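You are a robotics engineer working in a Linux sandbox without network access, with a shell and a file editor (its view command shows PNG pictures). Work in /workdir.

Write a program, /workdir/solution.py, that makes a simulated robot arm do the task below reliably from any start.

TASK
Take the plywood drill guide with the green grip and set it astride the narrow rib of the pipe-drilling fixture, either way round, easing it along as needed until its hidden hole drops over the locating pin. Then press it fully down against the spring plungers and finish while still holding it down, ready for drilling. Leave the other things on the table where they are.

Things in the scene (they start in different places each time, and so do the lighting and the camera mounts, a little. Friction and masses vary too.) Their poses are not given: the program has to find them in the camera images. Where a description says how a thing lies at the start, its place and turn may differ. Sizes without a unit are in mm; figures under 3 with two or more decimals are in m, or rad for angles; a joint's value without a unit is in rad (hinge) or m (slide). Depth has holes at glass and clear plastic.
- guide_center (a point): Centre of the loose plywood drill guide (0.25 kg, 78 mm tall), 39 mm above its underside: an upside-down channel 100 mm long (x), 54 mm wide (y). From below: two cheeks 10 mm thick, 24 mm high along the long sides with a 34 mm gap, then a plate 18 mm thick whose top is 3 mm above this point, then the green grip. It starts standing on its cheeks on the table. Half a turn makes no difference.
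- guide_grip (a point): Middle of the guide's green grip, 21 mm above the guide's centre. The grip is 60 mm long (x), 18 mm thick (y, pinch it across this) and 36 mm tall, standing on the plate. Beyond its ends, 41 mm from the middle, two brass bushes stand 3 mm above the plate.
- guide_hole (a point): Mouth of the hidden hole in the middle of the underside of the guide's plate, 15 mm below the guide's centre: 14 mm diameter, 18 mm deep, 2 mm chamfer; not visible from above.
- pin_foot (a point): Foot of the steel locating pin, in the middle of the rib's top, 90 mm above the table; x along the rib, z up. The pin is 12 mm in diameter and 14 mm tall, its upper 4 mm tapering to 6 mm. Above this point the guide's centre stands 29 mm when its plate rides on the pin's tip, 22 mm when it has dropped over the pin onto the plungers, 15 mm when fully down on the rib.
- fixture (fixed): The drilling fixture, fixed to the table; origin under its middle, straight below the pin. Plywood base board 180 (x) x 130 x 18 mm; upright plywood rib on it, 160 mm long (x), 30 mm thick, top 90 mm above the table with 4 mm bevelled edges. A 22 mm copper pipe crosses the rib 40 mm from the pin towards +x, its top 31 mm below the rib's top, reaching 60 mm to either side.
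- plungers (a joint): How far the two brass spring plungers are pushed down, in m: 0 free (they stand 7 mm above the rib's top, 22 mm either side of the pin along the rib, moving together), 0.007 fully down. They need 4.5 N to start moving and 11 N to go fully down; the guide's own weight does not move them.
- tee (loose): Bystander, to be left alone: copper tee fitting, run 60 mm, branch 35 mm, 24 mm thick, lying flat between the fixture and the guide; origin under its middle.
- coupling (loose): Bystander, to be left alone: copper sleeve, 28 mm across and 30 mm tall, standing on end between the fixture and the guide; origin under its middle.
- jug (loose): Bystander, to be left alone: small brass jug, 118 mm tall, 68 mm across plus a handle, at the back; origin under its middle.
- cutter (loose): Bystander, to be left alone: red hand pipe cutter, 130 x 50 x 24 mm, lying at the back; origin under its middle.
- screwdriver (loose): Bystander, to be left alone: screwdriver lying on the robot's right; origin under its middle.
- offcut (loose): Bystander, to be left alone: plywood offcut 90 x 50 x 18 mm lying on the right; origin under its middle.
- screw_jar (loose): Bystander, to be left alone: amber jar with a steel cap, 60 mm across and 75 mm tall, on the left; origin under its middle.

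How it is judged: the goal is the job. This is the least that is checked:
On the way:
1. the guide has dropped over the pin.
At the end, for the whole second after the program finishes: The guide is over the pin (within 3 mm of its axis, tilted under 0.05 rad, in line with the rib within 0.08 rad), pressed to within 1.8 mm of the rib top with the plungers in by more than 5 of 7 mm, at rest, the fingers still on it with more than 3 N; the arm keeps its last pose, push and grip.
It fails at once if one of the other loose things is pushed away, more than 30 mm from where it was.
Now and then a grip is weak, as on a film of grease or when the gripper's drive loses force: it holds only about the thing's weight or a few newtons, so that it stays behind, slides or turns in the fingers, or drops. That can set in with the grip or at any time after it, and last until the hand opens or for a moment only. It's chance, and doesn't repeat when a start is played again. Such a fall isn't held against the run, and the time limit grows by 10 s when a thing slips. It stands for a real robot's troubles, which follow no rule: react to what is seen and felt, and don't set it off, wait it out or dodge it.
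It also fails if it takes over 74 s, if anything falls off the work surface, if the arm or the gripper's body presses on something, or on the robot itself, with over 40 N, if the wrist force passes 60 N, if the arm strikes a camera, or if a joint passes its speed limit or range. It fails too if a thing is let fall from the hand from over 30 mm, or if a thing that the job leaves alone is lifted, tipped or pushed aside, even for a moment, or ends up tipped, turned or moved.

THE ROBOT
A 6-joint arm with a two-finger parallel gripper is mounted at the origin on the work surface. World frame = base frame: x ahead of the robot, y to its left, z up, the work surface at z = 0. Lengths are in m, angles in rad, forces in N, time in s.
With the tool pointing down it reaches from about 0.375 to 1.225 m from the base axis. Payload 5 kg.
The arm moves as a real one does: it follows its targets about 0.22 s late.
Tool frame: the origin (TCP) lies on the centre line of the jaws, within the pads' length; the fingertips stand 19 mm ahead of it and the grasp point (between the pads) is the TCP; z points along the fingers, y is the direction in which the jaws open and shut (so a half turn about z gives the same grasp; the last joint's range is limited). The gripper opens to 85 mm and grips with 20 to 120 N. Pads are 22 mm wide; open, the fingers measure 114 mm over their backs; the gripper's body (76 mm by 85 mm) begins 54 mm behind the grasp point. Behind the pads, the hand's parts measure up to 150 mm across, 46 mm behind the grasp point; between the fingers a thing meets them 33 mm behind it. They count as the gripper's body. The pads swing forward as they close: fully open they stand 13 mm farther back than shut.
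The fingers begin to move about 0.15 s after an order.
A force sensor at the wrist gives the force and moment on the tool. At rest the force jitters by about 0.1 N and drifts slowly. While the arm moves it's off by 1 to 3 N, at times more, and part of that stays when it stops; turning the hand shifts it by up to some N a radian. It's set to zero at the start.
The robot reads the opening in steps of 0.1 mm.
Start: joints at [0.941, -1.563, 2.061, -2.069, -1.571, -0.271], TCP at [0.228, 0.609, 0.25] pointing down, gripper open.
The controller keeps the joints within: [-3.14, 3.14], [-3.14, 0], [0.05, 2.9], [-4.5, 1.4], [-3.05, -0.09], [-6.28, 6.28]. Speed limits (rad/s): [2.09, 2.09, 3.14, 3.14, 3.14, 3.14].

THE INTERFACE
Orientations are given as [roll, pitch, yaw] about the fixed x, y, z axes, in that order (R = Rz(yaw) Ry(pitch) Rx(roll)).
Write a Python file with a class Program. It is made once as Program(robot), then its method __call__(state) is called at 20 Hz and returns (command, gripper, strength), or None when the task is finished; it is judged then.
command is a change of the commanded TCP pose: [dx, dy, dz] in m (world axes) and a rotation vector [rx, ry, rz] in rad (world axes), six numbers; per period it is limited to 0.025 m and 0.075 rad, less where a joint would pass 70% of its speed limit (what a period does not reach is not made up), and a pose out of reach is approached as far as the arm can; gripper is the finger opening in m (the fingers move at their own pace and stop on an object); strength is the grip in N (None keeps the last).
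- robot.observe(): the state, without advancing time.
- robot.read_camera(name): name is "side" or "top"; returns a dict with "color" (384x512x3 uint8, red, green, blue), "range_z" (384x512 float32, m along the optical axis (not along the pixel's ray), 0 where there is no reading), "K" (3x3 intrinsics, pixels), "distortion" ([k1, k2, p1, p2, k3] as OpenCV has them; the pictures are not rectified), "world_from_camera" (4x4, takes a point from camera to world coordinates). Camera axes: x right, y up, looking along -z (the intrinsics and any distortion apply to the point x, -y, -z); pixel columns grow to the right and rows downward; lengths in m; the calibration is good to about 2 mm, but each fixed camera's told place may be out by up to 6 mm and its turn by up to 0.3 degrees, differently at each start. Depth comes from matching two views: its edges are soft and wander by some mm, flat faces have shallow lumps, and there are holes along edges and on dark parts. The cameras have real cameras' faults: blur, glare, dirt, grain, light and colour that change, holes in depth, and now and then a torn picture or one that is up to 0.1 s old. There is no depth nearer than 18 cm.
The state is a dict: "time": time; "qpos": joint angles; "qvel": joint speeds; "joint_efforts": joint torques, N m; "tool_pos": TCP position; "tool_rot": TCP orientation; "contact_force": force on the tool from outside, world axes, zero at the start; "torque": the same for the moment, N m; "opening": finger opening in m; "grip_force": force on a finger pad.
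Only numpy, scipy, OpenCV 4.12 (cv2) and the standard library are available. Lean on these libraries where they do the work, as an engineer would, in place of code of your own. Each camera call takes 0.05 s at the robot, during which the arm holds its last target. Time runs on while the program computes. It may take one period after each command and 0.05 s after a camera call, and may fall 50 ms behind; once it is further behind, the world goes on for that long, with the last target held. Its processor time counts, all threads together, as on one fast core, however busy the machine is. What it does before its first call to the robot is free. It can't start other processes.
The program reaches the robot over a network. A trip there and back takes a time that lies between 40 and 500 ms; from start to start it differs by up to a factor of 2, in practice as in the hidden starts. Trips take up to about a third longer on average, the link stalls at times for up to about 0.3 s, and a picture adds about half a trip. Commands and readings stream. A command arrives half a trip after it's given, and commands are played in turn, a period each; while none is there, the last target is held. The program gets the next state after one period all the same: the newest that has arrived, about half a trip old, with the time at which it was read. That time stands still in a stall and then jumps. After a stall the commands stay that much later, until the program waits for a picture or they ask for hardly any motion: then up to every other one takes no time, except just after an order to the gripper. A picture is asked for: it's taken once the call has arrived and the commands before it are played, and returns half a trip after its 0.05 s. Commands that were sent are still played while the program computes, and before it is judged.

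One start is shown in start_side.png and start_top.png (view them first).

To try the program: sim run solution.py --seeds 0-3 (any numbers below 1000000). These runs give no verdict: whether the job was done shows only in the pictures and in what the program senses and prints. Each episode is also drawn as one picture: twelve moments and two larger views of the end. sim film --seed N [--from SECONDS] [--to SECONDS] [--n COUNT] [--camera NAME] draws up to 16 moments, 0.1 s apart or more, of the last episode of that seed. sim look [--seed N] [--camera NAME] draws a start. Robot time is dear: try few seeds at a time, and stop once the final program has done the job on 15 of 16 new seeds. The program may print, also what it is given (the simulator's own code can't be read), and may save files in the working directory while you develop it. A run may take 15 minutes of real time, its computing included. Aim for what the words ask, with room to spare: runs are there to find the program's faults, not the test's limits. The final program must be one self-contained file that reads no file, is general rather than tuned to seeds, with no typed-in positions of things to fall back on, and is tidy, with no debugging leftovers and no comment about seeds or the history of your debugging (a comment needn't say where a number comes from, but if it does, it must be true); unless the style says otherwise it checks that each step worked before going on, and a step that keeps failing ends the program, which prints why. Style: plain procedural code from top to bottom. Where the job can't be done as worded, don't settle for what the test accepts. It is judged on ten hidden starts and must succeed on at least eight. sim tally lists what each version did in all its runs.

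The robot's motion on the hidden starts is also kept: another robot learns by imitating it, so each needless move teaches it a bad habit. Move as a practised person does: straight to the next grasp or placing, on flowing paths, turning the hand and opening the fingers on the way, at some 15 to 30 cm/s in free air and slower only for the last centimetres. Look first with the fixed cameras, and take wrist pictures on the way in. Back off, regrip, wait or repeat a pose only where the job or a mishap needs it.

View /workdir/start_side.png

View /workdir/start_top.png

```bash
cd /workdir; ls -la; sim --help; sim run --help; sim look --help; sim film --help; nproc; python3 -V; python3 -c "import matplotlib"
```

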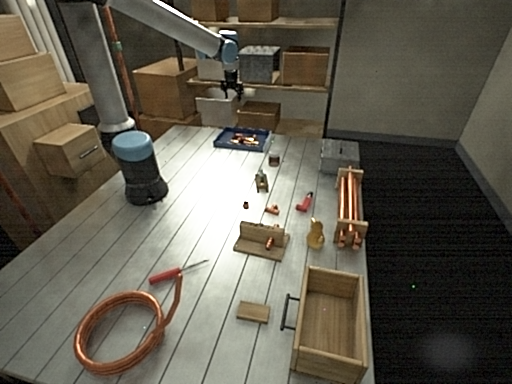

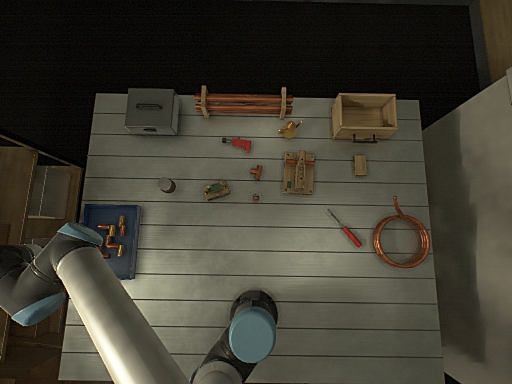

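```text
total 560
drwxr-xr-x  3 agent agent   4096 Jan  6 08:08 .
drwxr-xr-x 23 root  root    4096 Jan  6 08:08 ..
drwxr-xr-x  2 agent agent   4096 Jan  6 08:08 pics
-rw-r--r--  1 agent agent 289625 Jan  1  1970 start_side.png
-rw-r--r--  1 agent agent 268894 Jan  1  1970 start_top.png
usage: sim [-h] {run,look,film,tally} ...

positional arguments:
  {run,look,film,tally}

options:
  -h, --help            show this help message and exit
usage: sim run [-h] [--seeds SEEDS] [--film] program

positional arguments:
  program

options:
  -h, --help     show this help message and exit
  --seeds SEEDS
  --film
usage: sim look [-h] [--seed SEED] [--camera CAMERA]

options:
  -h, --help       show this help message and exit
  --seed SEED
  --camera CAMERA
usage: sim film [-h] [--seed SEED] [--from START] [--to STOP] [--n N]
                [--camera CAMERA]

options:
  -h, --help       show this help message and exit
  --seed SEED
  --from START
  --to STOP
  --n N
  --camera CAMERA
4
Python 3.13.15
Traceback (most recent call last):
  File "<string>", line 1, in <module>
    import matplotlib
ModuleNotFoundError: No module named 'matplotlib'
```

```bash
cd /workdir; mkdir -p data; cat > cap.py <<'E'
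import numpy as np, pickle, os, time
class Program:
    def __init__(s, robot):
        s.r=robot
    def __call__(s, st):
        print(st)
        out=[]
        for k in range(3):
            for n in ("top","side"):
                out.append((n,s.r.read_camera(n)))
                print(n,s.r.observe()['time'])
        i=0
        while os.path.exists(f"data/cap{i}.pkl"): i+=1
        pickle.dump(out,open(f"data/cap{i}.pkl","wb"))
        print(i)
        for n,c in out[:2]: print(n,c['K'],c['distortion'],c['world_from_camera'])
        return None
E
sim run cap.py --seeds 0-3; ls data pics
```

```text
seed 0: ran (3.63 s)
  peaks (forces smoothed over 0.04 s; joint_speed as a share of its limit): {'wrist_N': 0.03, 'joint_speed': 0.0}
  printed:
    {'time': 0.0, 'qpos': array([ 0.94098335, -1.56330902,  2.06123166, -2.06879368, -1.57080009,
           -0.27104336]), 'qvel': array([ 0.0007946 , -0.00069867, -0.00137282, -0.00135721, -0.00152589,
            0.00012251]), 'joint_efforts': array([ 1.49211473e-02, -4.21344593e+01, -4.14711332e+01, -4.13150395e+00,
           -4.93195093e-03,  7.06610132e-03]), 'tool_pos': array([0.22825812, 0.60860246, 0.25033136]), 'tool_rot': array([ 3.14156903e+00, -7.09774652e-05,  1.21202672e+00]), 'contact_force': array([0., 0., 0.]), 'torque': array([-7.63415985e-05, -1.07415068e-03,  6.49764917e-04]), 'grip_force': 0.0, 'opening': 0.085384}
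    top 0.2667
    side 0.675
    top 1.0583
    side 1.4083
    top 1.825
    side 2.2
    3
    top [[281.38666667   0.         259.212     ]
     [  0.         281.38666667 188.05466667]
     [  0.           0.           1.        ]] [0. 0. 0. 0. 0.] [[-0.00728594  0.98068936 -0.19543615  0.30222829]
     [-0.99997205 -0.00681702  0.0030719  -0.01455919]
     [ 0.00168029  0.19545307  0.98071162  1.20082456]
     [ 0.          0.          0.          1.        ]]
    side [[279.75466667   0.         256.57733333]
     [  0.         279.584      195.42533333]
     [  0.           0.           1.        ]] [0. 0. 0. 0. 0.] [[ 0.96733673 -0.15768759  0.19847989  0.75196765]
     [ 0.25336328  0.5762001  -0.777046   -0.89871422]
     [ 0.00816637  0.80195266  0.59733177  0.76022471]
     [ 0.          0.          0.          1.        ]]
seed 1: ran (3.03 s)
  peaks (forces smoothed over 0.04 s; joint_speed as a share of its limit): {'wrist_N': 0.03, 'joint_speed': 0.0}
  printed:
    {'time': 0.0, 'qpos': array([ 0.94100355, -1.56329051,  2.0612035 , -2.06881378, -1.57079438,
           -0.27098995]), 'qvel': array([-0.00059672,  0.00028212, -0.00107608, -0.00060358,  0.00234573,
            0.00187804]), 'joint_efforts': array([ 1.87544308e-02, -4.21576392e+01, -4.14623843e+01, -4.12887880e+00,
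            1.46016088e-02,  1.64565976e-02]), 'tool_pos': array([0.22825757, 0.60862579, 0.25033969]), 'tool_rot': array([ 3.14156656e+00, -1.01176091e-04,  1.21199350e+00]), 'contact_force': array([0., 0., 0.]), 'torque': array([0.01245002, 0.00829953, 0.0046913 ]), 'grip_force': 0.0, 'opening': 0.085384}
    top 0.2
    side 0.5167
    top 0.8
    side 1.0667
    top 1.3417
    side 1.625
    0
    top [[281.38666667   0.         259.212     ]
     [  0.         281.38666667 188.05466667]
     [  0.           0.           1.        ]] [0. 0. 0. 0. 0.] [[-4.13706084e-02  9.78214831e-01 -2.03431114e-01  2.84722267e-01]
     [-9.99100168e-01 -4.24065502e-02 -7.34079009e-04 -3.98664670e-03]
     [-9.34489872e-03  2.03217691e-01  9.79088986e-01  1.22188396e+00]
     [ 0.00000000e+00  0.00000000e+00  0.00000000e+00  1.00000000e+00]]
    side [[279.75466667   0.         256.57733333]
     [  0.         279.584      195.42533333]
     [  0.           0.           1.        ]] [0. 0. 0. 0. 0.] [[ 0.97241238 -0.12371207  0.19776117  0.75153434]
     [ 0.23217034  0.59544666 -0.76911651 -0.88438532]
     [-0.02260723  0.7938127   0.60774198  0.77464306]
     [ 0.          0.          0.          1.        ]]
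seed 2: ran (2.9 s)
  peaks (forces smoothed over 0.04 s; joint_speed as a share of its limit): {'wrist_N': 0.03, 'joint_speed': 0.0}
  printed:
    {'time': 0.0, 'qpos': array([ 0.94103073, -1.56328982,  2.06121649, -2.06879556, -1.57081635,
           -0.27097375]), 'qvel': array([-0.00084762, -0.00097405,  0.00192145,  0.00020607,  0.00137084,
           -0.0013569 ]), 'joint_efforts': array([ 1.49846496e-02, -4.21732209e+01, -4.14718240e+01, -4.13185634e+00,
           -3.32798363e-03, -1.27378581e-02]), 'tool_pos': array([0.2282388 , 0.60861883, 0.25032899]), 'tool_rot': array([ 3.14155393e+00, -6.45628029e-05,  1.21200448e+00]), 'contact_force': array([0., 0., 0.]), 'torque': array([-0.00019112,  0.00180872,  0.00136394]), 'grip_force': 0.0, 'opening': 0.085384}
    top 0.2583
    side 0.5083
    top 0.7667
    side 1.0083
    top 1.275
    side 1.5333
    1
    top [[281.38666667   0.         259.212     ]
     [  0.         281.38666667 188.05466667]
     [  0.           0.           1.        ]] [0. 0. 0. 0. 0.] [[ 0.01433417  0.97990919 -0.19892842  0.29615166]
     [-0.99950506  0.01961387  0.02459547  0.01296866]
     [ 0.02800309  0.1984774   0.97970534  1.22719336]
     [ 0.          0.          0.          1.        ]]
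    side [[279.75466667   0.         256.57733333]
     [  0.         279.584      195.42533333]
     [  0.           0.           1.        ]] [0. 0. 0. 0. 0.] [[ 0.96875535 -0.16550934  0.18471527  0.74780779]
     [ 0.24771299  0.60873868 -0.75370783 -0.88045407]
     [ 0.01230235  0.77591486  0.63071767  0.7963997 ]
     [ 0.          0.          0.          1.        ]]
seed 3: ran (3.47 s)
  peaks (forces smoothed over 0.04 s; joint_speed as a share of its limit): {'wrist_N': 0.03, 'joint_speed': 0.0}
  printed:
    {'time': 0.0, 'qpos': array([ 0.94101114, -1.56329346,  2.06119632, -2.06879786, -1.57076721,
           -0.27100059]), 'qvel': array([-0.00117896,  0.00093271,  0.0008622 ,  0.00060658, -0.00024574,
           -0.00088442]), 'joint_efforts': array([ 1.89735125e-04, -4.21993998e+01, -4.14758064e+01, -4.11202468e+00,
            5.01352084e-03, -2.53959963e-03]), 'tool_pos': array([0.22824663, 0.60863137, 0.25034408]), 'tool_rot': array([-3.14159101e+00, -1.02864275e-04,  1.21201173e+00]), 'contact_force': array([0., 0., 0.]), 'torque': array([-0.00980121,  0.00153514,  0.00747171]), 'grip_force': 0.0, 'opening': 0.085384}
    top 0.25
    side 0.6417
    top 0.9833
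    side 1.35
    top 1.6833
    side 2.0667
    2
    top [[281.38666667   0.         259.212     ]
     [  0.         281.38666667 188.05466667]
     [  0.           0.           1.        ]] [0. 0. 0. 0. 0.] [[ 0.02309987  0.98533626 -0.16905278  0.30918138]
     [-0.99971302  0.02169345 -0.0101619  -0.00382959]
     [-0.00634555  0.16923901  0.98555461  1.2281037 ]
     [ 0.          0.          0.          1.        ]]
    side [[279.75466667   0.         256.57733333]
     [  0.         279.584      195.42533333]
     [  0.           0.           1.        ]] [0. 0. 0. 0. 0.] [[ 0.96776652 -0.15801505  0.19611019  0.73151408]
     [ 0.25174717  0.5848     -0.77112407 -0.87485988]
     [ 0.00716397  0.79563824  0.6057297   0.76092026]
     [ 0.          0.          0.          1.        ]]
4 run
data:
cap0.pkl
cap1.pkl
cap2.pkl
cap3.pkl

pics:
```

```bash
cd /workdir; cat > viz.py <<'E'
import numpy as np, cv2, pickle
def cloud(c):
    z=c['range_z'].astype(float);K=c['K'];T=c['world_from_camera']
    v,u=np.mgrid[:384,:512]
    P=np.stack([(u-K[0,2])/K[0,0]*z,-(v-K[1,2])/K[1,1]*z,-z],-1)
    W=P@T[:3,:3].T+T[:3,3]; W[z==0]=np.nan
    return W
def proj(c,p):
    K=c['K'];T=c['world_from_camera'];q=(np.asarray(p)-T[:3,3])@T[:3,:3]
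    return np.stack([K[0,2]+K[0,0]*q[...,0]/-q[...,2],K[1,2]+K[1,1]*q[...,1]/q[...,2]],-1)
if __name__=="__main__":
  for i in range(4):
    d=pickle.load(open(f'data/cap{i}.pkl','rb'))
    rows=[]
    for (n,c),box,s in zip(d[:2],[(180,130,160,100),(205,150,112,125)],[5,4]):
        x,y,w,h=box
        W=cloud(c); hh=np.nan_to_num(W[...,2],nan=-1)
        im=cv2.applyColorMap(np.clip((hh+0.01)/0.12*255,0,255).astype(np.uint8),cv2.COLORMAP_TURBO); im[hh==-1]=0
        rows.append(np.vstack([cv2.resize(a[y:y+h,x:x+w],None,fx=s,fy=s,interpolation=ip) for a,ip in((c['color'][...,::-1],cv2.INTER_CUBIC),(im,cv2.INTER_NEAREST))]))
    cv2.imwrite(f'pics/c{i}.png',np.hstack(rows))
E
python3 viz.py
```

View /workdir/pics/c0.png

View /workdir/pics/c1.png

View /workdir/pics/c2.png

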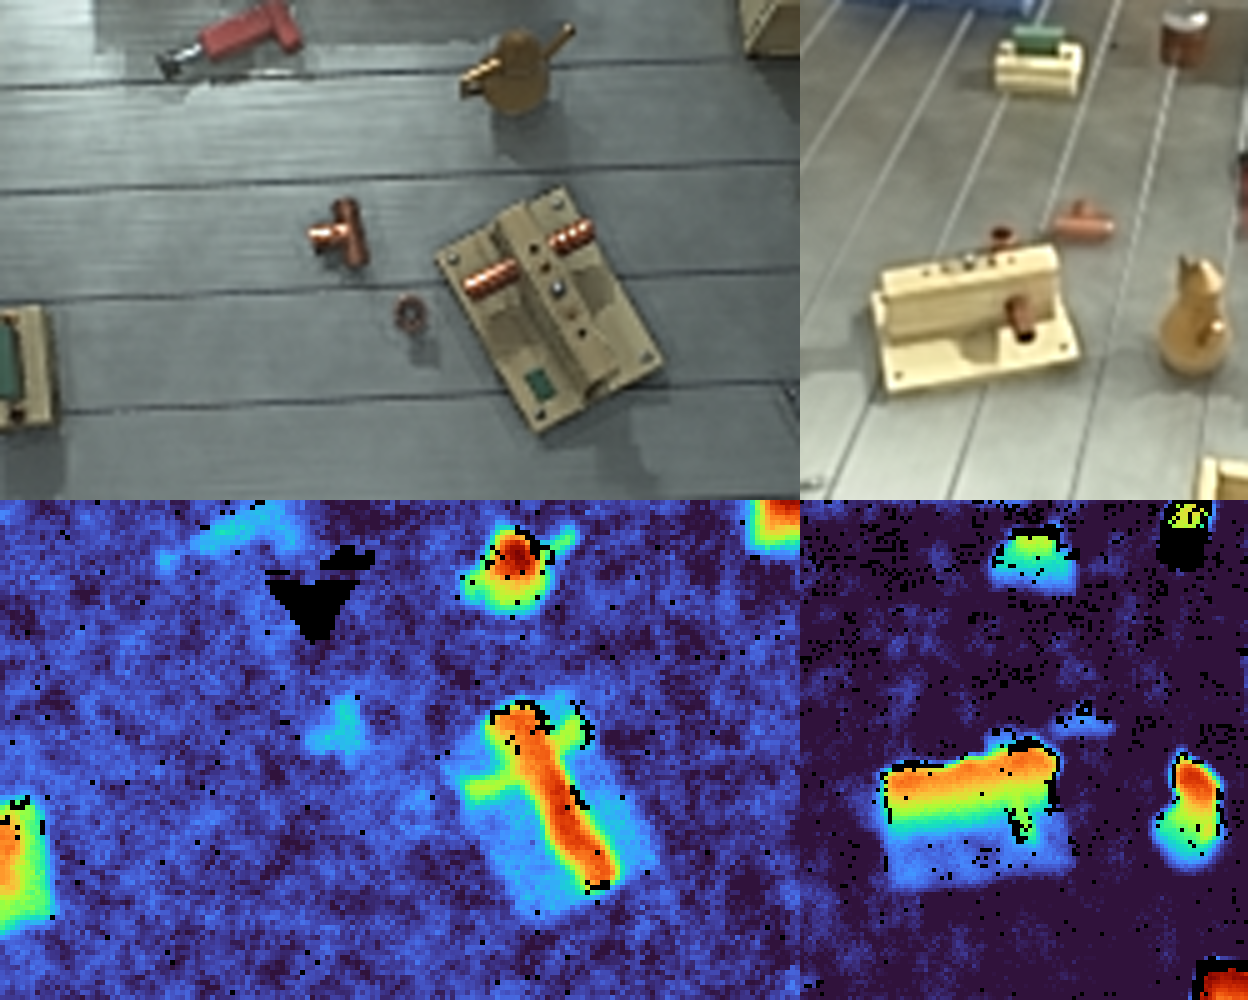

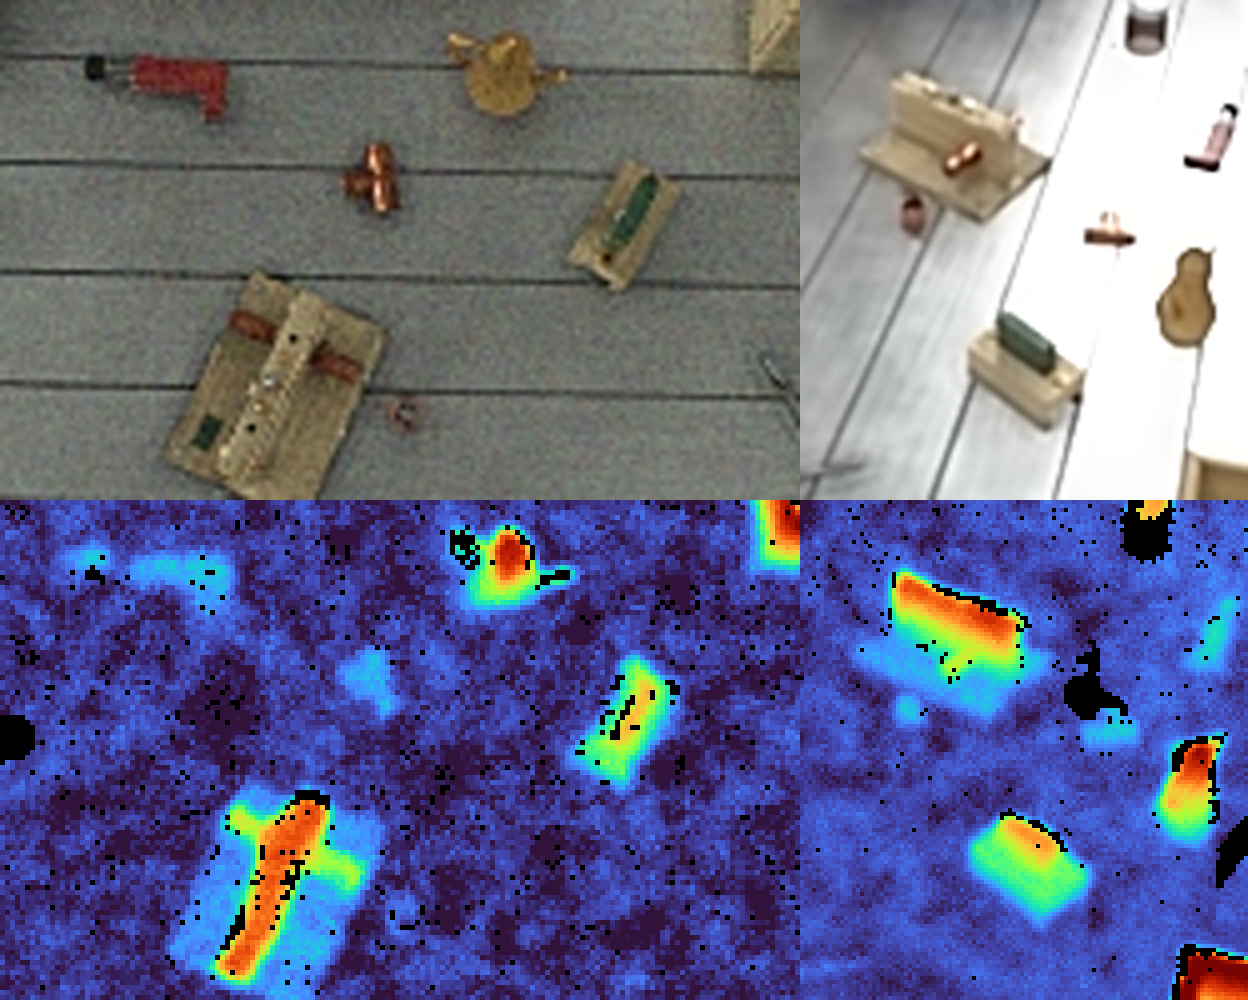

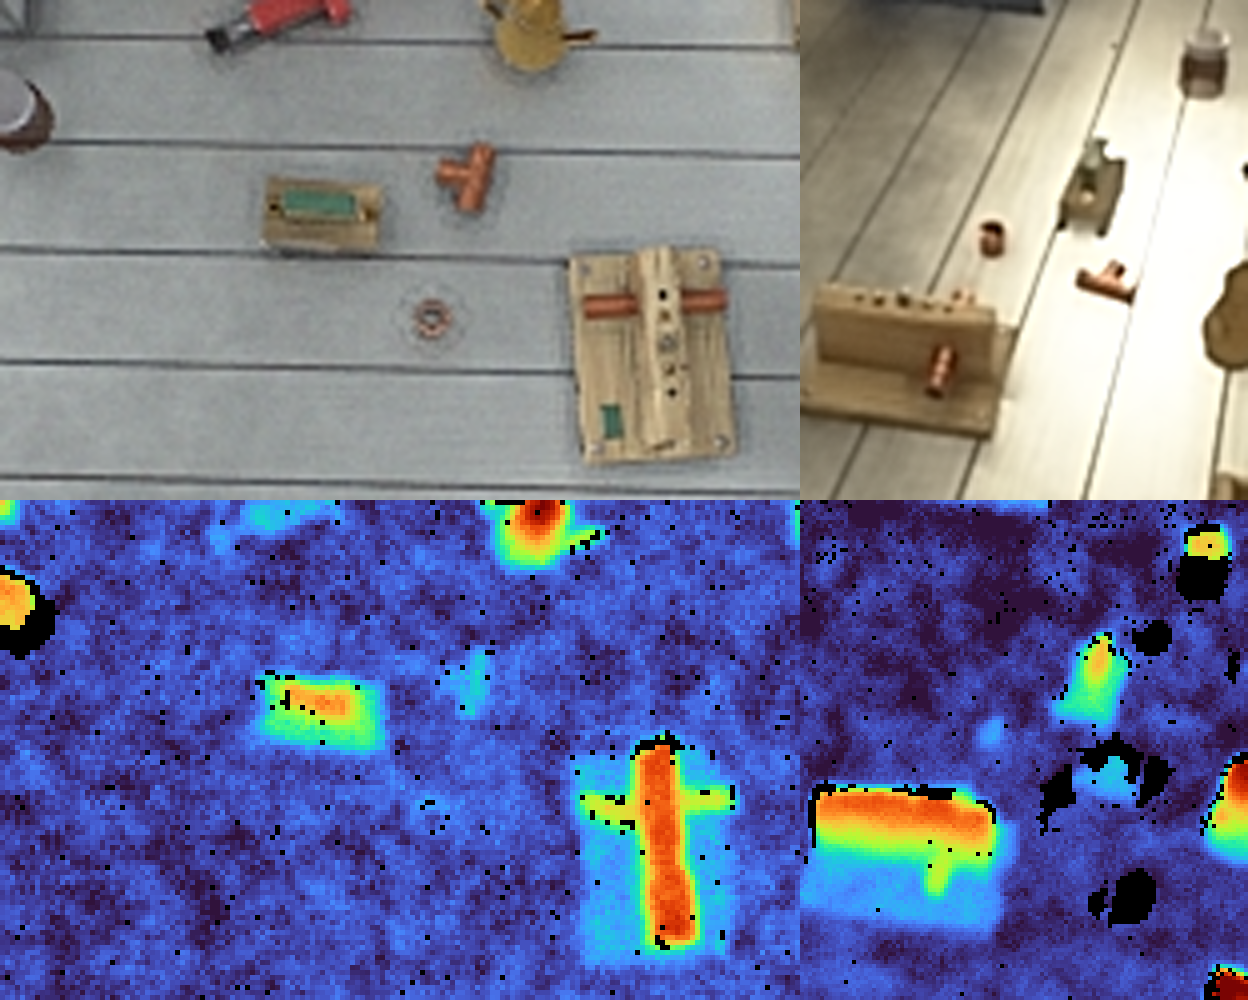

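```bash
cd /workdir; sim look --seed 5; sim look --seed 5 --camera wrist; ls pics; cat > pl.py <<'E'
from viz import *
np.set_printoptions(precision=4,suppress=True)
for i in range(4):
    d=pickle.load(open(f'data/cap{i}.pkl','rb'))
    for n,c in d[:4]:
        W=cloud(c).reshape(-1,3); W=W[np.isfinite(W[:,0])]
        for name,m in (('all',(W[:,0]>0.15)&(W[:,0]<0.95)&(abs(W[:,1])<0.6)),('mid',(W[:,0]>0.45)&(W[:,0]<0.85)&(abs(W[:,1])<0.3))):
            P=W[m&(abs(W[:,2])<0.03)]
            A=np.c_[P[:,0]-0.65,P[:,1],np.ones(len(P))];k=np.ones(len(P),bool)
            for _ in range(6):
                co=np.linalg.lstsq(A[k],P[k,2],rcond=None)[0];r=P[:,2]-A@co;k=abs(r)<2.5*r[k].std()
            print(i,n,name,np.degrees(co[:2]),co[2].round(4),r[k].std().round(4),end=' | ')
        print()
E
python3 pl.py
```

```text
picture: /workdir/pics/look_1.png
c0.png
c1.png
c2.png
c3.png
look_1.png
0 top all [-0.0817  0.2841] -0.0021 0.004 | 0 top mid [-0.0806  0.3756] -0.0023 0.0041 | 
0 side all [ 0.1352 -0.1628] -0.0102 0.0038 | 0 side mid [-0.1966 -0.0924] -0.0114 0.0031 | 
0 top all [-0.0258  0.3163] -0.0019 0.0039 | 0 top mid [0.0903 0.3722] -0.0019 0.0041 | 
0 side all [ 0.1215 -0.1134] -0.0101 0.0036 | 0 side mid [0.0012 0.0244] -0.0111 0.0032 | 
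1 top all [0.1826 0.0854] -0.0038 0.004 | 1 top mid [0.2096 0.0814] -0.0042 0.0041 | 
1 side all [0.4894 0.0792] 0.001 0.0032 | 1 side mid [0.4355 0.0715] 0.0001 0.0029 | 
1 top all [0.1572 0.0782] -0.0037 0.004 | 1 top mid [0.1236 0.0952] -0.0041 0.0039 | 
1 side all [0.4426 0.0752] 0.0009 0.0032 | 1 side mid [0.3578 0.1552] -0.0001 0.003 | 
2 top all [-0.0139 -0.1685] -0.0001 0.004 | 2 top mid [-0.0531 -0.2402] -0.0 0.004 | 
2 side all [ 0.3635 -0.3624] -0.003 0.0037 | 2 side mid [-0.0413 -0.1515] -0.0037 0.003 | 
2 top all [-0.0128 -0.1682] -0.0 0.004 | 2 top mid [ 0.0184 -0.1734] -0.0 0.0039 | 
2 side all [ 0.3476 -0.3768] -0.0031 0.0035 | 2 side mid [ 0.2547 -0.3019] -0.004 0.003 | 
3 top all [0.0129 0.1115] 0.0056 0.0038 | 3 top mid [-0.1103  0.1846] 0.0056 0.0039 | 
3 side all [-0.0536  0.1251] 0.0023 0.0033 | 3 side mid [-0.2374  0.1702] 0.0015 0.003 | 
3 top all [-0.0155  0.1209] 0.0055 0.0038 | 3 top mid [0.0986 0.0722] 0.0052 0.0039 | 
3 side all [-0.0869  0.1317] 0.0022 0.0031 | 3 side mid [-0.2085  0.0343] 0.0013 0.003 | 
refused: cameras: side, top
```

View /workdir/pics/look_1.png

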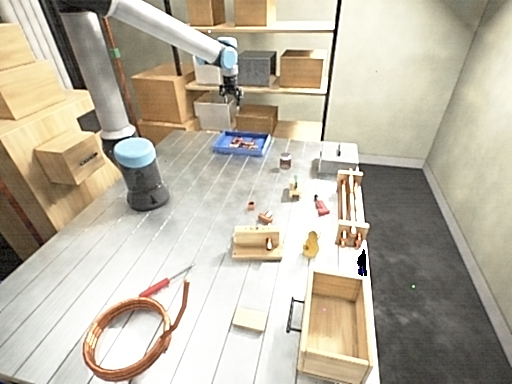

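```bash
cd /workdir; cat > per.py <<'E'
import cv2
import numpy as np
from scipy.spatial.transform import Rotation

# Shapes as boxes (x0, x1, y0, y1, z0, z1), origin under the middle of the thing.
GUIDE = np.array([[-50, 50, -27, 27, 0, 42], [-30, 30, -9, 9, 42, 78]]) / 1000
FIXTURE = np.array([[-90, 90, -65, 65, 0, 18], [-80, 80, -15, 15, 18, 88],
                    [31, 49, -60, 60, 39, 57]]) / 1000
CELL = 0.005
AREA = np.array([[0.30, -0.55], [1.00, 0.55]])


def turn(yaw):
    return Rotation.from_euler("z", np.asarray(yaw)[..., None]).as_matrix()


def cloud(shot):
    z, K, T = shot["range_z"], shot["K"], shot["world_from_camera"]
    v, u = np.nonzero(z)
    d = z[v, u]
    rays = np.stack([(u - K[0, 2]) / K[0, 0] * d, (K[1, 2] - v) / K[1, 1] * d, -d], 1)
    points = rays @ T[:3, :3].T + T[:3, 3]
    keep = np.all((points[:, :2] > AREA[0]) & (points[:, :2] < AREA[1]), 1)
    return points[keep], shot["color"][v[keep], u[keep]].astype(float)


def project(shot, points):
    K, T = shot["K"], shot["world_from_camera"]
    q = (points - T[:3, 3]) @ T[:3, :3]
    return np.stack([K[0, 2] - K[0, 0] * q[..., 0] / q[..., 2],
                     K[1, 2] + K[1, 1] * q[..., 1] / q[..., 2]], -1)


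def height_map(shot):
    points, colour = cloud(shot)
    flat = points[np.abs(points[:, 2]) < 0.025]
    for _ in range(4):
        plane = np.linalg.lstsq(np.c_[flat[:, :2], np.ones(len(flat))], flat[:, 2], rcond=None)[0]
        flat = flat[np.abs(flat[:, 2] - flat[:, :2] @ plane[:2] - plane[2]) < 0.009]
    z = points[:, 2] - points[:, :2] @ plane[:2] - plane[2]
    shape = np.ceil((AREA[1] - AREA[0]) / CELL).astype(int) + 1
    i, j = np.round((points[:, :2] - AREA[0]) / CELL).astype(int).T
    height = np.full(shape, -1, np.float32)
    np.maximum.at(height, (i, j), z)
    return height


def find_roughly(height, boxes, yaws):
    seen = (height > -1).astype(np.float32)
    h = np.clip(height, 0, 0.15) * seen
    half = int((np.hypot(*boxes[0, [1, 3]]) + 0.02) / CELL)
    grid = np.moveaxis(np.mgrid[-half:half + 1, -half:half + 1], 0, -1) * CELL
    best = (np.inf, None)
    for yaw in yaws:
        x, y = np.moveaxis(grid @ turn(yaw)[:2, :2], -1, 0)
        model = np.zeros(x.shape, np.float32)
        for b in boxes:
            model = np.maximum(model, np.float32(b[5]) * ((x > b[0]) & (x < b[1]) & (y > b[2]) & (y < b[3])))
        model = cv2.GaussianBlur(model, (0, 0), 1.0)
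        mask = ((np.abs(x) < boxes[0, 1] + 0.018) & (np.abs(y) < boxes[0, 3] + 0.018)).astype(np.float32)
        f = lambda a, k: cv2.filter2D(a, -1, k, borderType=cv2.BORDER_CONSTANT)
        expected = f(seen, mask * model ** 2)
        miss = f(h * h, mask) - 2 * f(h, mask * model) + expected
        full = (mask * model ** 2).sum()
        cost = np.where(expected > 0.4 * full, miss / np.maximum(expected, 1e-9), np.inf)
        i, j = np.unravel_index(cost.argmin(), cost.shape)
        if cost[i, j] < best[0]:
            best = (cost[i, j], np.r_[AREA[0] + CELL * np.array([i, j]), yaw])
    return best


def edge_samples(boxes, hiders, eye):
    """Short stretches of box edges that a camera at `eye` (thing's frame) can see."""
    points, along = [], []
    for b in boxes:
        lo, hi = b[0::2], b[1::2]
        for a in range(3):
            n = max(1, round((hi[a] - lo[a]) / 0.02))
            for c1 in (lo, hi):
                for c2 in (lo, hi):
                    p = np.empty((n * 5, 3))
                    p[:, a] = lo[a] + (hi[a] - lo[a]) * (np.arange(n * 5) + 1) / (n * 5 + 1)
                    p[:, (a + 1) % 3], p[:, (a + 2) % 3] = c1[(a + 1) % 3], c2[(a + 2) % 3]
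                    points.append(p.reshape(n, 5, 3))
                    along.append(np.tile(np.eye(3)[a], (n, 1)))
    points, along = np.concatenate(points), np.concatenate(along)
    ray = (eye - points)[:, :, None]
    t0 = (hiders[:, 0::2] + 1e-4 - points[:, :, None]) / ray
    t1 = (hiders[:, 1::2] - 1e-4 - points[:, :, None]) / ray
    hidden = (np.maximum(np.minimum(t0, t1).max(-1), 0) < np.maximum(t0, t1).min(-1)).any((1, 2))
    return points[~hidden], along[~hidden]


def edge_scores(shot, image, points, along, R, t):
    world = np.einsum("nij,skj->nski", R, points, optimize=True) + t[:, None, None]
    uv = project(shot, world)
    d = uv[:, :, -1] - uv[:, :, 0]
    length = np.linalg.norm(d, axis=-1)
    normal = (d[..., ::-1] * [1, -1] / length[..., None])[:, :, None] * 0.6
    n, s = length.shape
    look = lambda p: cv2.remap(image, p.reshape(n, -1, 2).astype(np.float32), None, cv2.INTER_CUBIC)
    step = (look(uv + normal) - look(uv - normal)).reshape(n, s, -1, 3).mean(2)
    return (np.sqrt(np.linalg.norm(step, axis=-1) + 0.02) * length).sum(1) / length.sum(1)


def prep(shot):
    im = np.log(cv2.GaussianBlur(shot["color"].astype(np.float32), (0, 0), 0.6) + 20)
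    grey = im.mean(2, keepdims=True)
    return grey + 3 * (im - grey)


def refine(shot, boxes, hiders, pose, z=0.0, reach=0.012):
    image = prep(shot)
    pose = np.array(pose, float)
    for n, step, astep in ((4, reach / 4, 0.03), (2, 0.001, 0.012), (2, 0.0004, 0.004)):
        eye = (shot["world_from_camera"][:3, 3] - np.r_[pose[:2], z]) @ turn(pose[2])
        points, along = edge_samples(boxes, hiders, eye)
        poses = pose + np.mgrid[-n:n + 1, -n:n + 1, -n:n + 1].reshape(3, -1).T * [step, step, astep]
        s = edge_scores(shot, image, points, along, turn(poses[:, 2]), np.c_[poses[:, :2], np.full(len(poses), z)])
        pose = poses[s.argmax()]
    return pose, s.max(), points
E
cat > t1.py <<'E'
from per import *
import pickle,time
np.set_printoptions(precision=4,suppress=True)
def overlay(c,pts,pose,z=0,s=7,w=30):
    W=pts.reshape(-1,3)@turn(pose[2]).T+np.r_[pose[:2],z]
    uv=project(c,W); m=np.round(uv.mean(0)).astype(int)-w
    im=cv2.resize(c['color'][m[1]:m[1]+2*w,m[0]:m[0]+2*w,::-1],None,fx=s,fy=s,interpolation=cv2.INTER_CUBIC)
    for p in (uv-m+.5)*s-.5: cv2.circle(im,tuple(np.round(p).astype(int).tolist()),1,(255,0,255),-1)
    return cv2.resize(im,(400,400),interpolation=cv2.INTER_AREA)
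if __name__=="__main__":
  rows=[]
  for i in range(4):
    d=pickle.load(open(f'data/cap{i}.pkl','rb'))
    t=time.process_time()
    h=height_map(d[0][1]);cf,F=find_roughly(h,FIXTURE,np.radians(np.arange(0,360,10)));cg,G=find_roughly(h,GUIDE,np.radians(np.arange(0,180,10)))
    print(i,cf,F,cg,G,time.process_time()-t)
    row=[]
    for k in (0,2,4,1,3,5):
        n,c=d[k];t=time.process_time()
        f,sf,pf=refine(c,FIXTURE[:2],FIXTURE,F);g,sg,pg=refine(c,GUIDE,GUIDE,G)
        if k==0: F,G=f,g
        print('  ',n,f,round(sf,3),g,round(sg,3),(f-g)[:2],round(time.process_time()-t,2))
        if k<2: row+= [overlay(c,pf,f,w=32),overlay(c,pg,g,w=22,s=10)]
    rows.append(np.hstack(row))
  cv2.imwrite('pics/o.png',np.vstack(rows))
E
python3 t1.py
```

View /workdir/pics/o.png

```text
Traceback (most recent call last):
  File "/workdir/t1.py", line 15, in <module>
    h=height_map(d[0][1]);cf,F=find_roughly(h,FIXTURE,np.radians(np.arange(0,360,10)));cg,G=find_roughly(h,GUIDE,np.radians(np.arange(0,180,10)))
                               ~~~~~~~~~~~~^^^^^^^^^^^^^^^^^^^^^^^^^^^^^^^^^^^^^^^^^^^
  File "/workdir/per.py", line 55, in find_roughly
    x, y = np.moveaxis(grid @ turn(yaw)[:2, :2], -1, 0)
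    ^^^^
ValueError: too many values to unpack (expected 2)
```

```text
The path /workdir/pics/o.png does not exist. Please provide a valid path.
```

```bash
cd /workdir; python3 - <<'E'
s=open('per.py').read()
s=s.replace('''Rotation.from_euler("z", np.asarray(yaw)[..., None]).as_matrix()''','''Rotation.from_rotvec(np.multiply.outer(yaw, [0, 0, 1.0])).as_matrix()''')
open('per.py','w').write(s)
E
python3 t1.py
```

View /workdir/pics/o.png

```text
0 0.092909515 [ 0.515  -0.135   0.5236] 0.1267888 [0.485  0.33   0.1745] 0.6457387889999999
   top [ 0.5164 -0.134   0.4456] 0.664 [0.4814 0.326  0.1065] 0.698 [ 0.035 -0.46 ] 0.39
   top [ 0.5164 -0.134   0.4456] 0.665 [0.4814 0.326  0.1065] 0.698 [ 0.035 -0.46 ] 0.43
   top [ 0.5164 -0.134   0.4456] 0.665 [0.4814 0.326  0.1065] 0.698 [ 0.035 -0.46 ] 0.37
   side [ 0.5234 -0.1488  0.4496] 0.662 [0.4888 0.312  0.0985] 0.671 [ 0.0346 -0.4608] 0.37
   side [ 0.5234 -0.1488  0.4496] 0.638 [0.4888 0.312  0.0985] 0.671 [ 0.0346 -0.4608] 0.37
   side [ 0.5234 -0.1488  0.4496] 0.657 [0.4874 0.3264 0.0685] 0.66 [ 0.036  -0.4752] 0.35
1 0.07177531 [0.45   0.085  5.9341] 0.056507472 [ 0.605 -0.22   2.618] 0.5952019129999995
   top [0.45   0.0854 5.8741] 0.636 [ 0.6084 -0.2184  2.61  ] 0.651 [-0.1584  0.3038] 0.34
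   top [0.45   0.0854 5.8741] 0.641 [ 0.6084 -0.2188  2.602 ] 0.652 [-0.1584  0.3042] 0.38
   top [0.4496 0.0854 5.8741] 0.636 [ 0.6088 -0.2188  2.602 ] 0.661 [-0.1592  0.3042] 0.37
   side [0.447  0.0854 5.8821] 0.541 [ 0.6028 -0.2142  2.588 ] 0.584 [-0.1558  0.2996] 0.33
   side [0.447  0.0854 5.8821] 0.543 [ 0.6028 -0.2142  2.588 ] 0.587 [-0.1558  0.2996] 0.33
   side [0.4462 0.0854 5.8821] 0.541 [ 0.6028 -0.2142  2.588 ] 0.58 [-0.1566  0.2996] 0.33
2 0.1109993 [ 0.465  -0.215   0.1745] 0.06860536 [0.585  0.075  1.3963] 0.6177471560000001
   top [ 0.468  -0.212   0.0925] 0.564 [0.5834 0.0764 1.4883] 0.631 [-0.1154 -0.2884] 0.36
   top [ 0.4676 -0.2116  0.0885] 0.564 [0.5834 0.0764 1.5363] 0.637 [-0.1158 -0.288 ] 0.37
   top [ 0.468  -0.212   0.0925] 0.566 [0.5834 0.0764 1.5363] 0.639 [-0.1154 -0.2884] 0.35
   side [ 0.4706 -0.2106  0.0745] 0.658 [0.584  0.0746 1.5783] 0.731 [-0.1134 -0.2852] 0.33
   side [ 0.4706 -0.2106  0.0705] 0.659 [0.5844 0.0746 1.5823] 0.733 [-0.1138 -0.2852] 0.35
   side [ 0.4706 -0.2106  0.0705] 0.658 [0.5844 0.0746 1.5823] 0.731 [-0.1138 -0.2852] 0.35
3 0.07163855 [0.47   0.23   5.7596] 0.043433297 [ 0.64 -0.11  0.  ] 0.6046253860000004
   top [0.4694 0.236  5.7896] 0.49 [ 0.638  -0.1124 -0.018 ] 0.624 [-0.1686  0.3484] 0.31
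   top [0.4694 0.236  5.7896] 0.49 [ 0.638  -0.1124 -0.018 ] 0.623 [-0.1686  0.3484] 0.35
   top [0.4694 0.236  5.7896] 0.489 [ 0.638  -0.1124 -0.018 ] 0.623 [-0.1686  0.3484] 0.33
   side [0.4594 0.239  5.7856] 0.588 [ 0.631  -0.1098  0.006 ] 0.563 [-0.1716  0.3488] 0.33
   side [0.4594 0.2388 5.7816] 0.608 [ 0.632  -0.1098 -0.002 ] 0.584 [-0.1726  0.3486] 0.33
   side [0.4594 0.2388 5.7816] 0.601 [ 0.6316 -0.1094 -0.006 ] 0.577 [-0.1722  0.3482] 0.35
```

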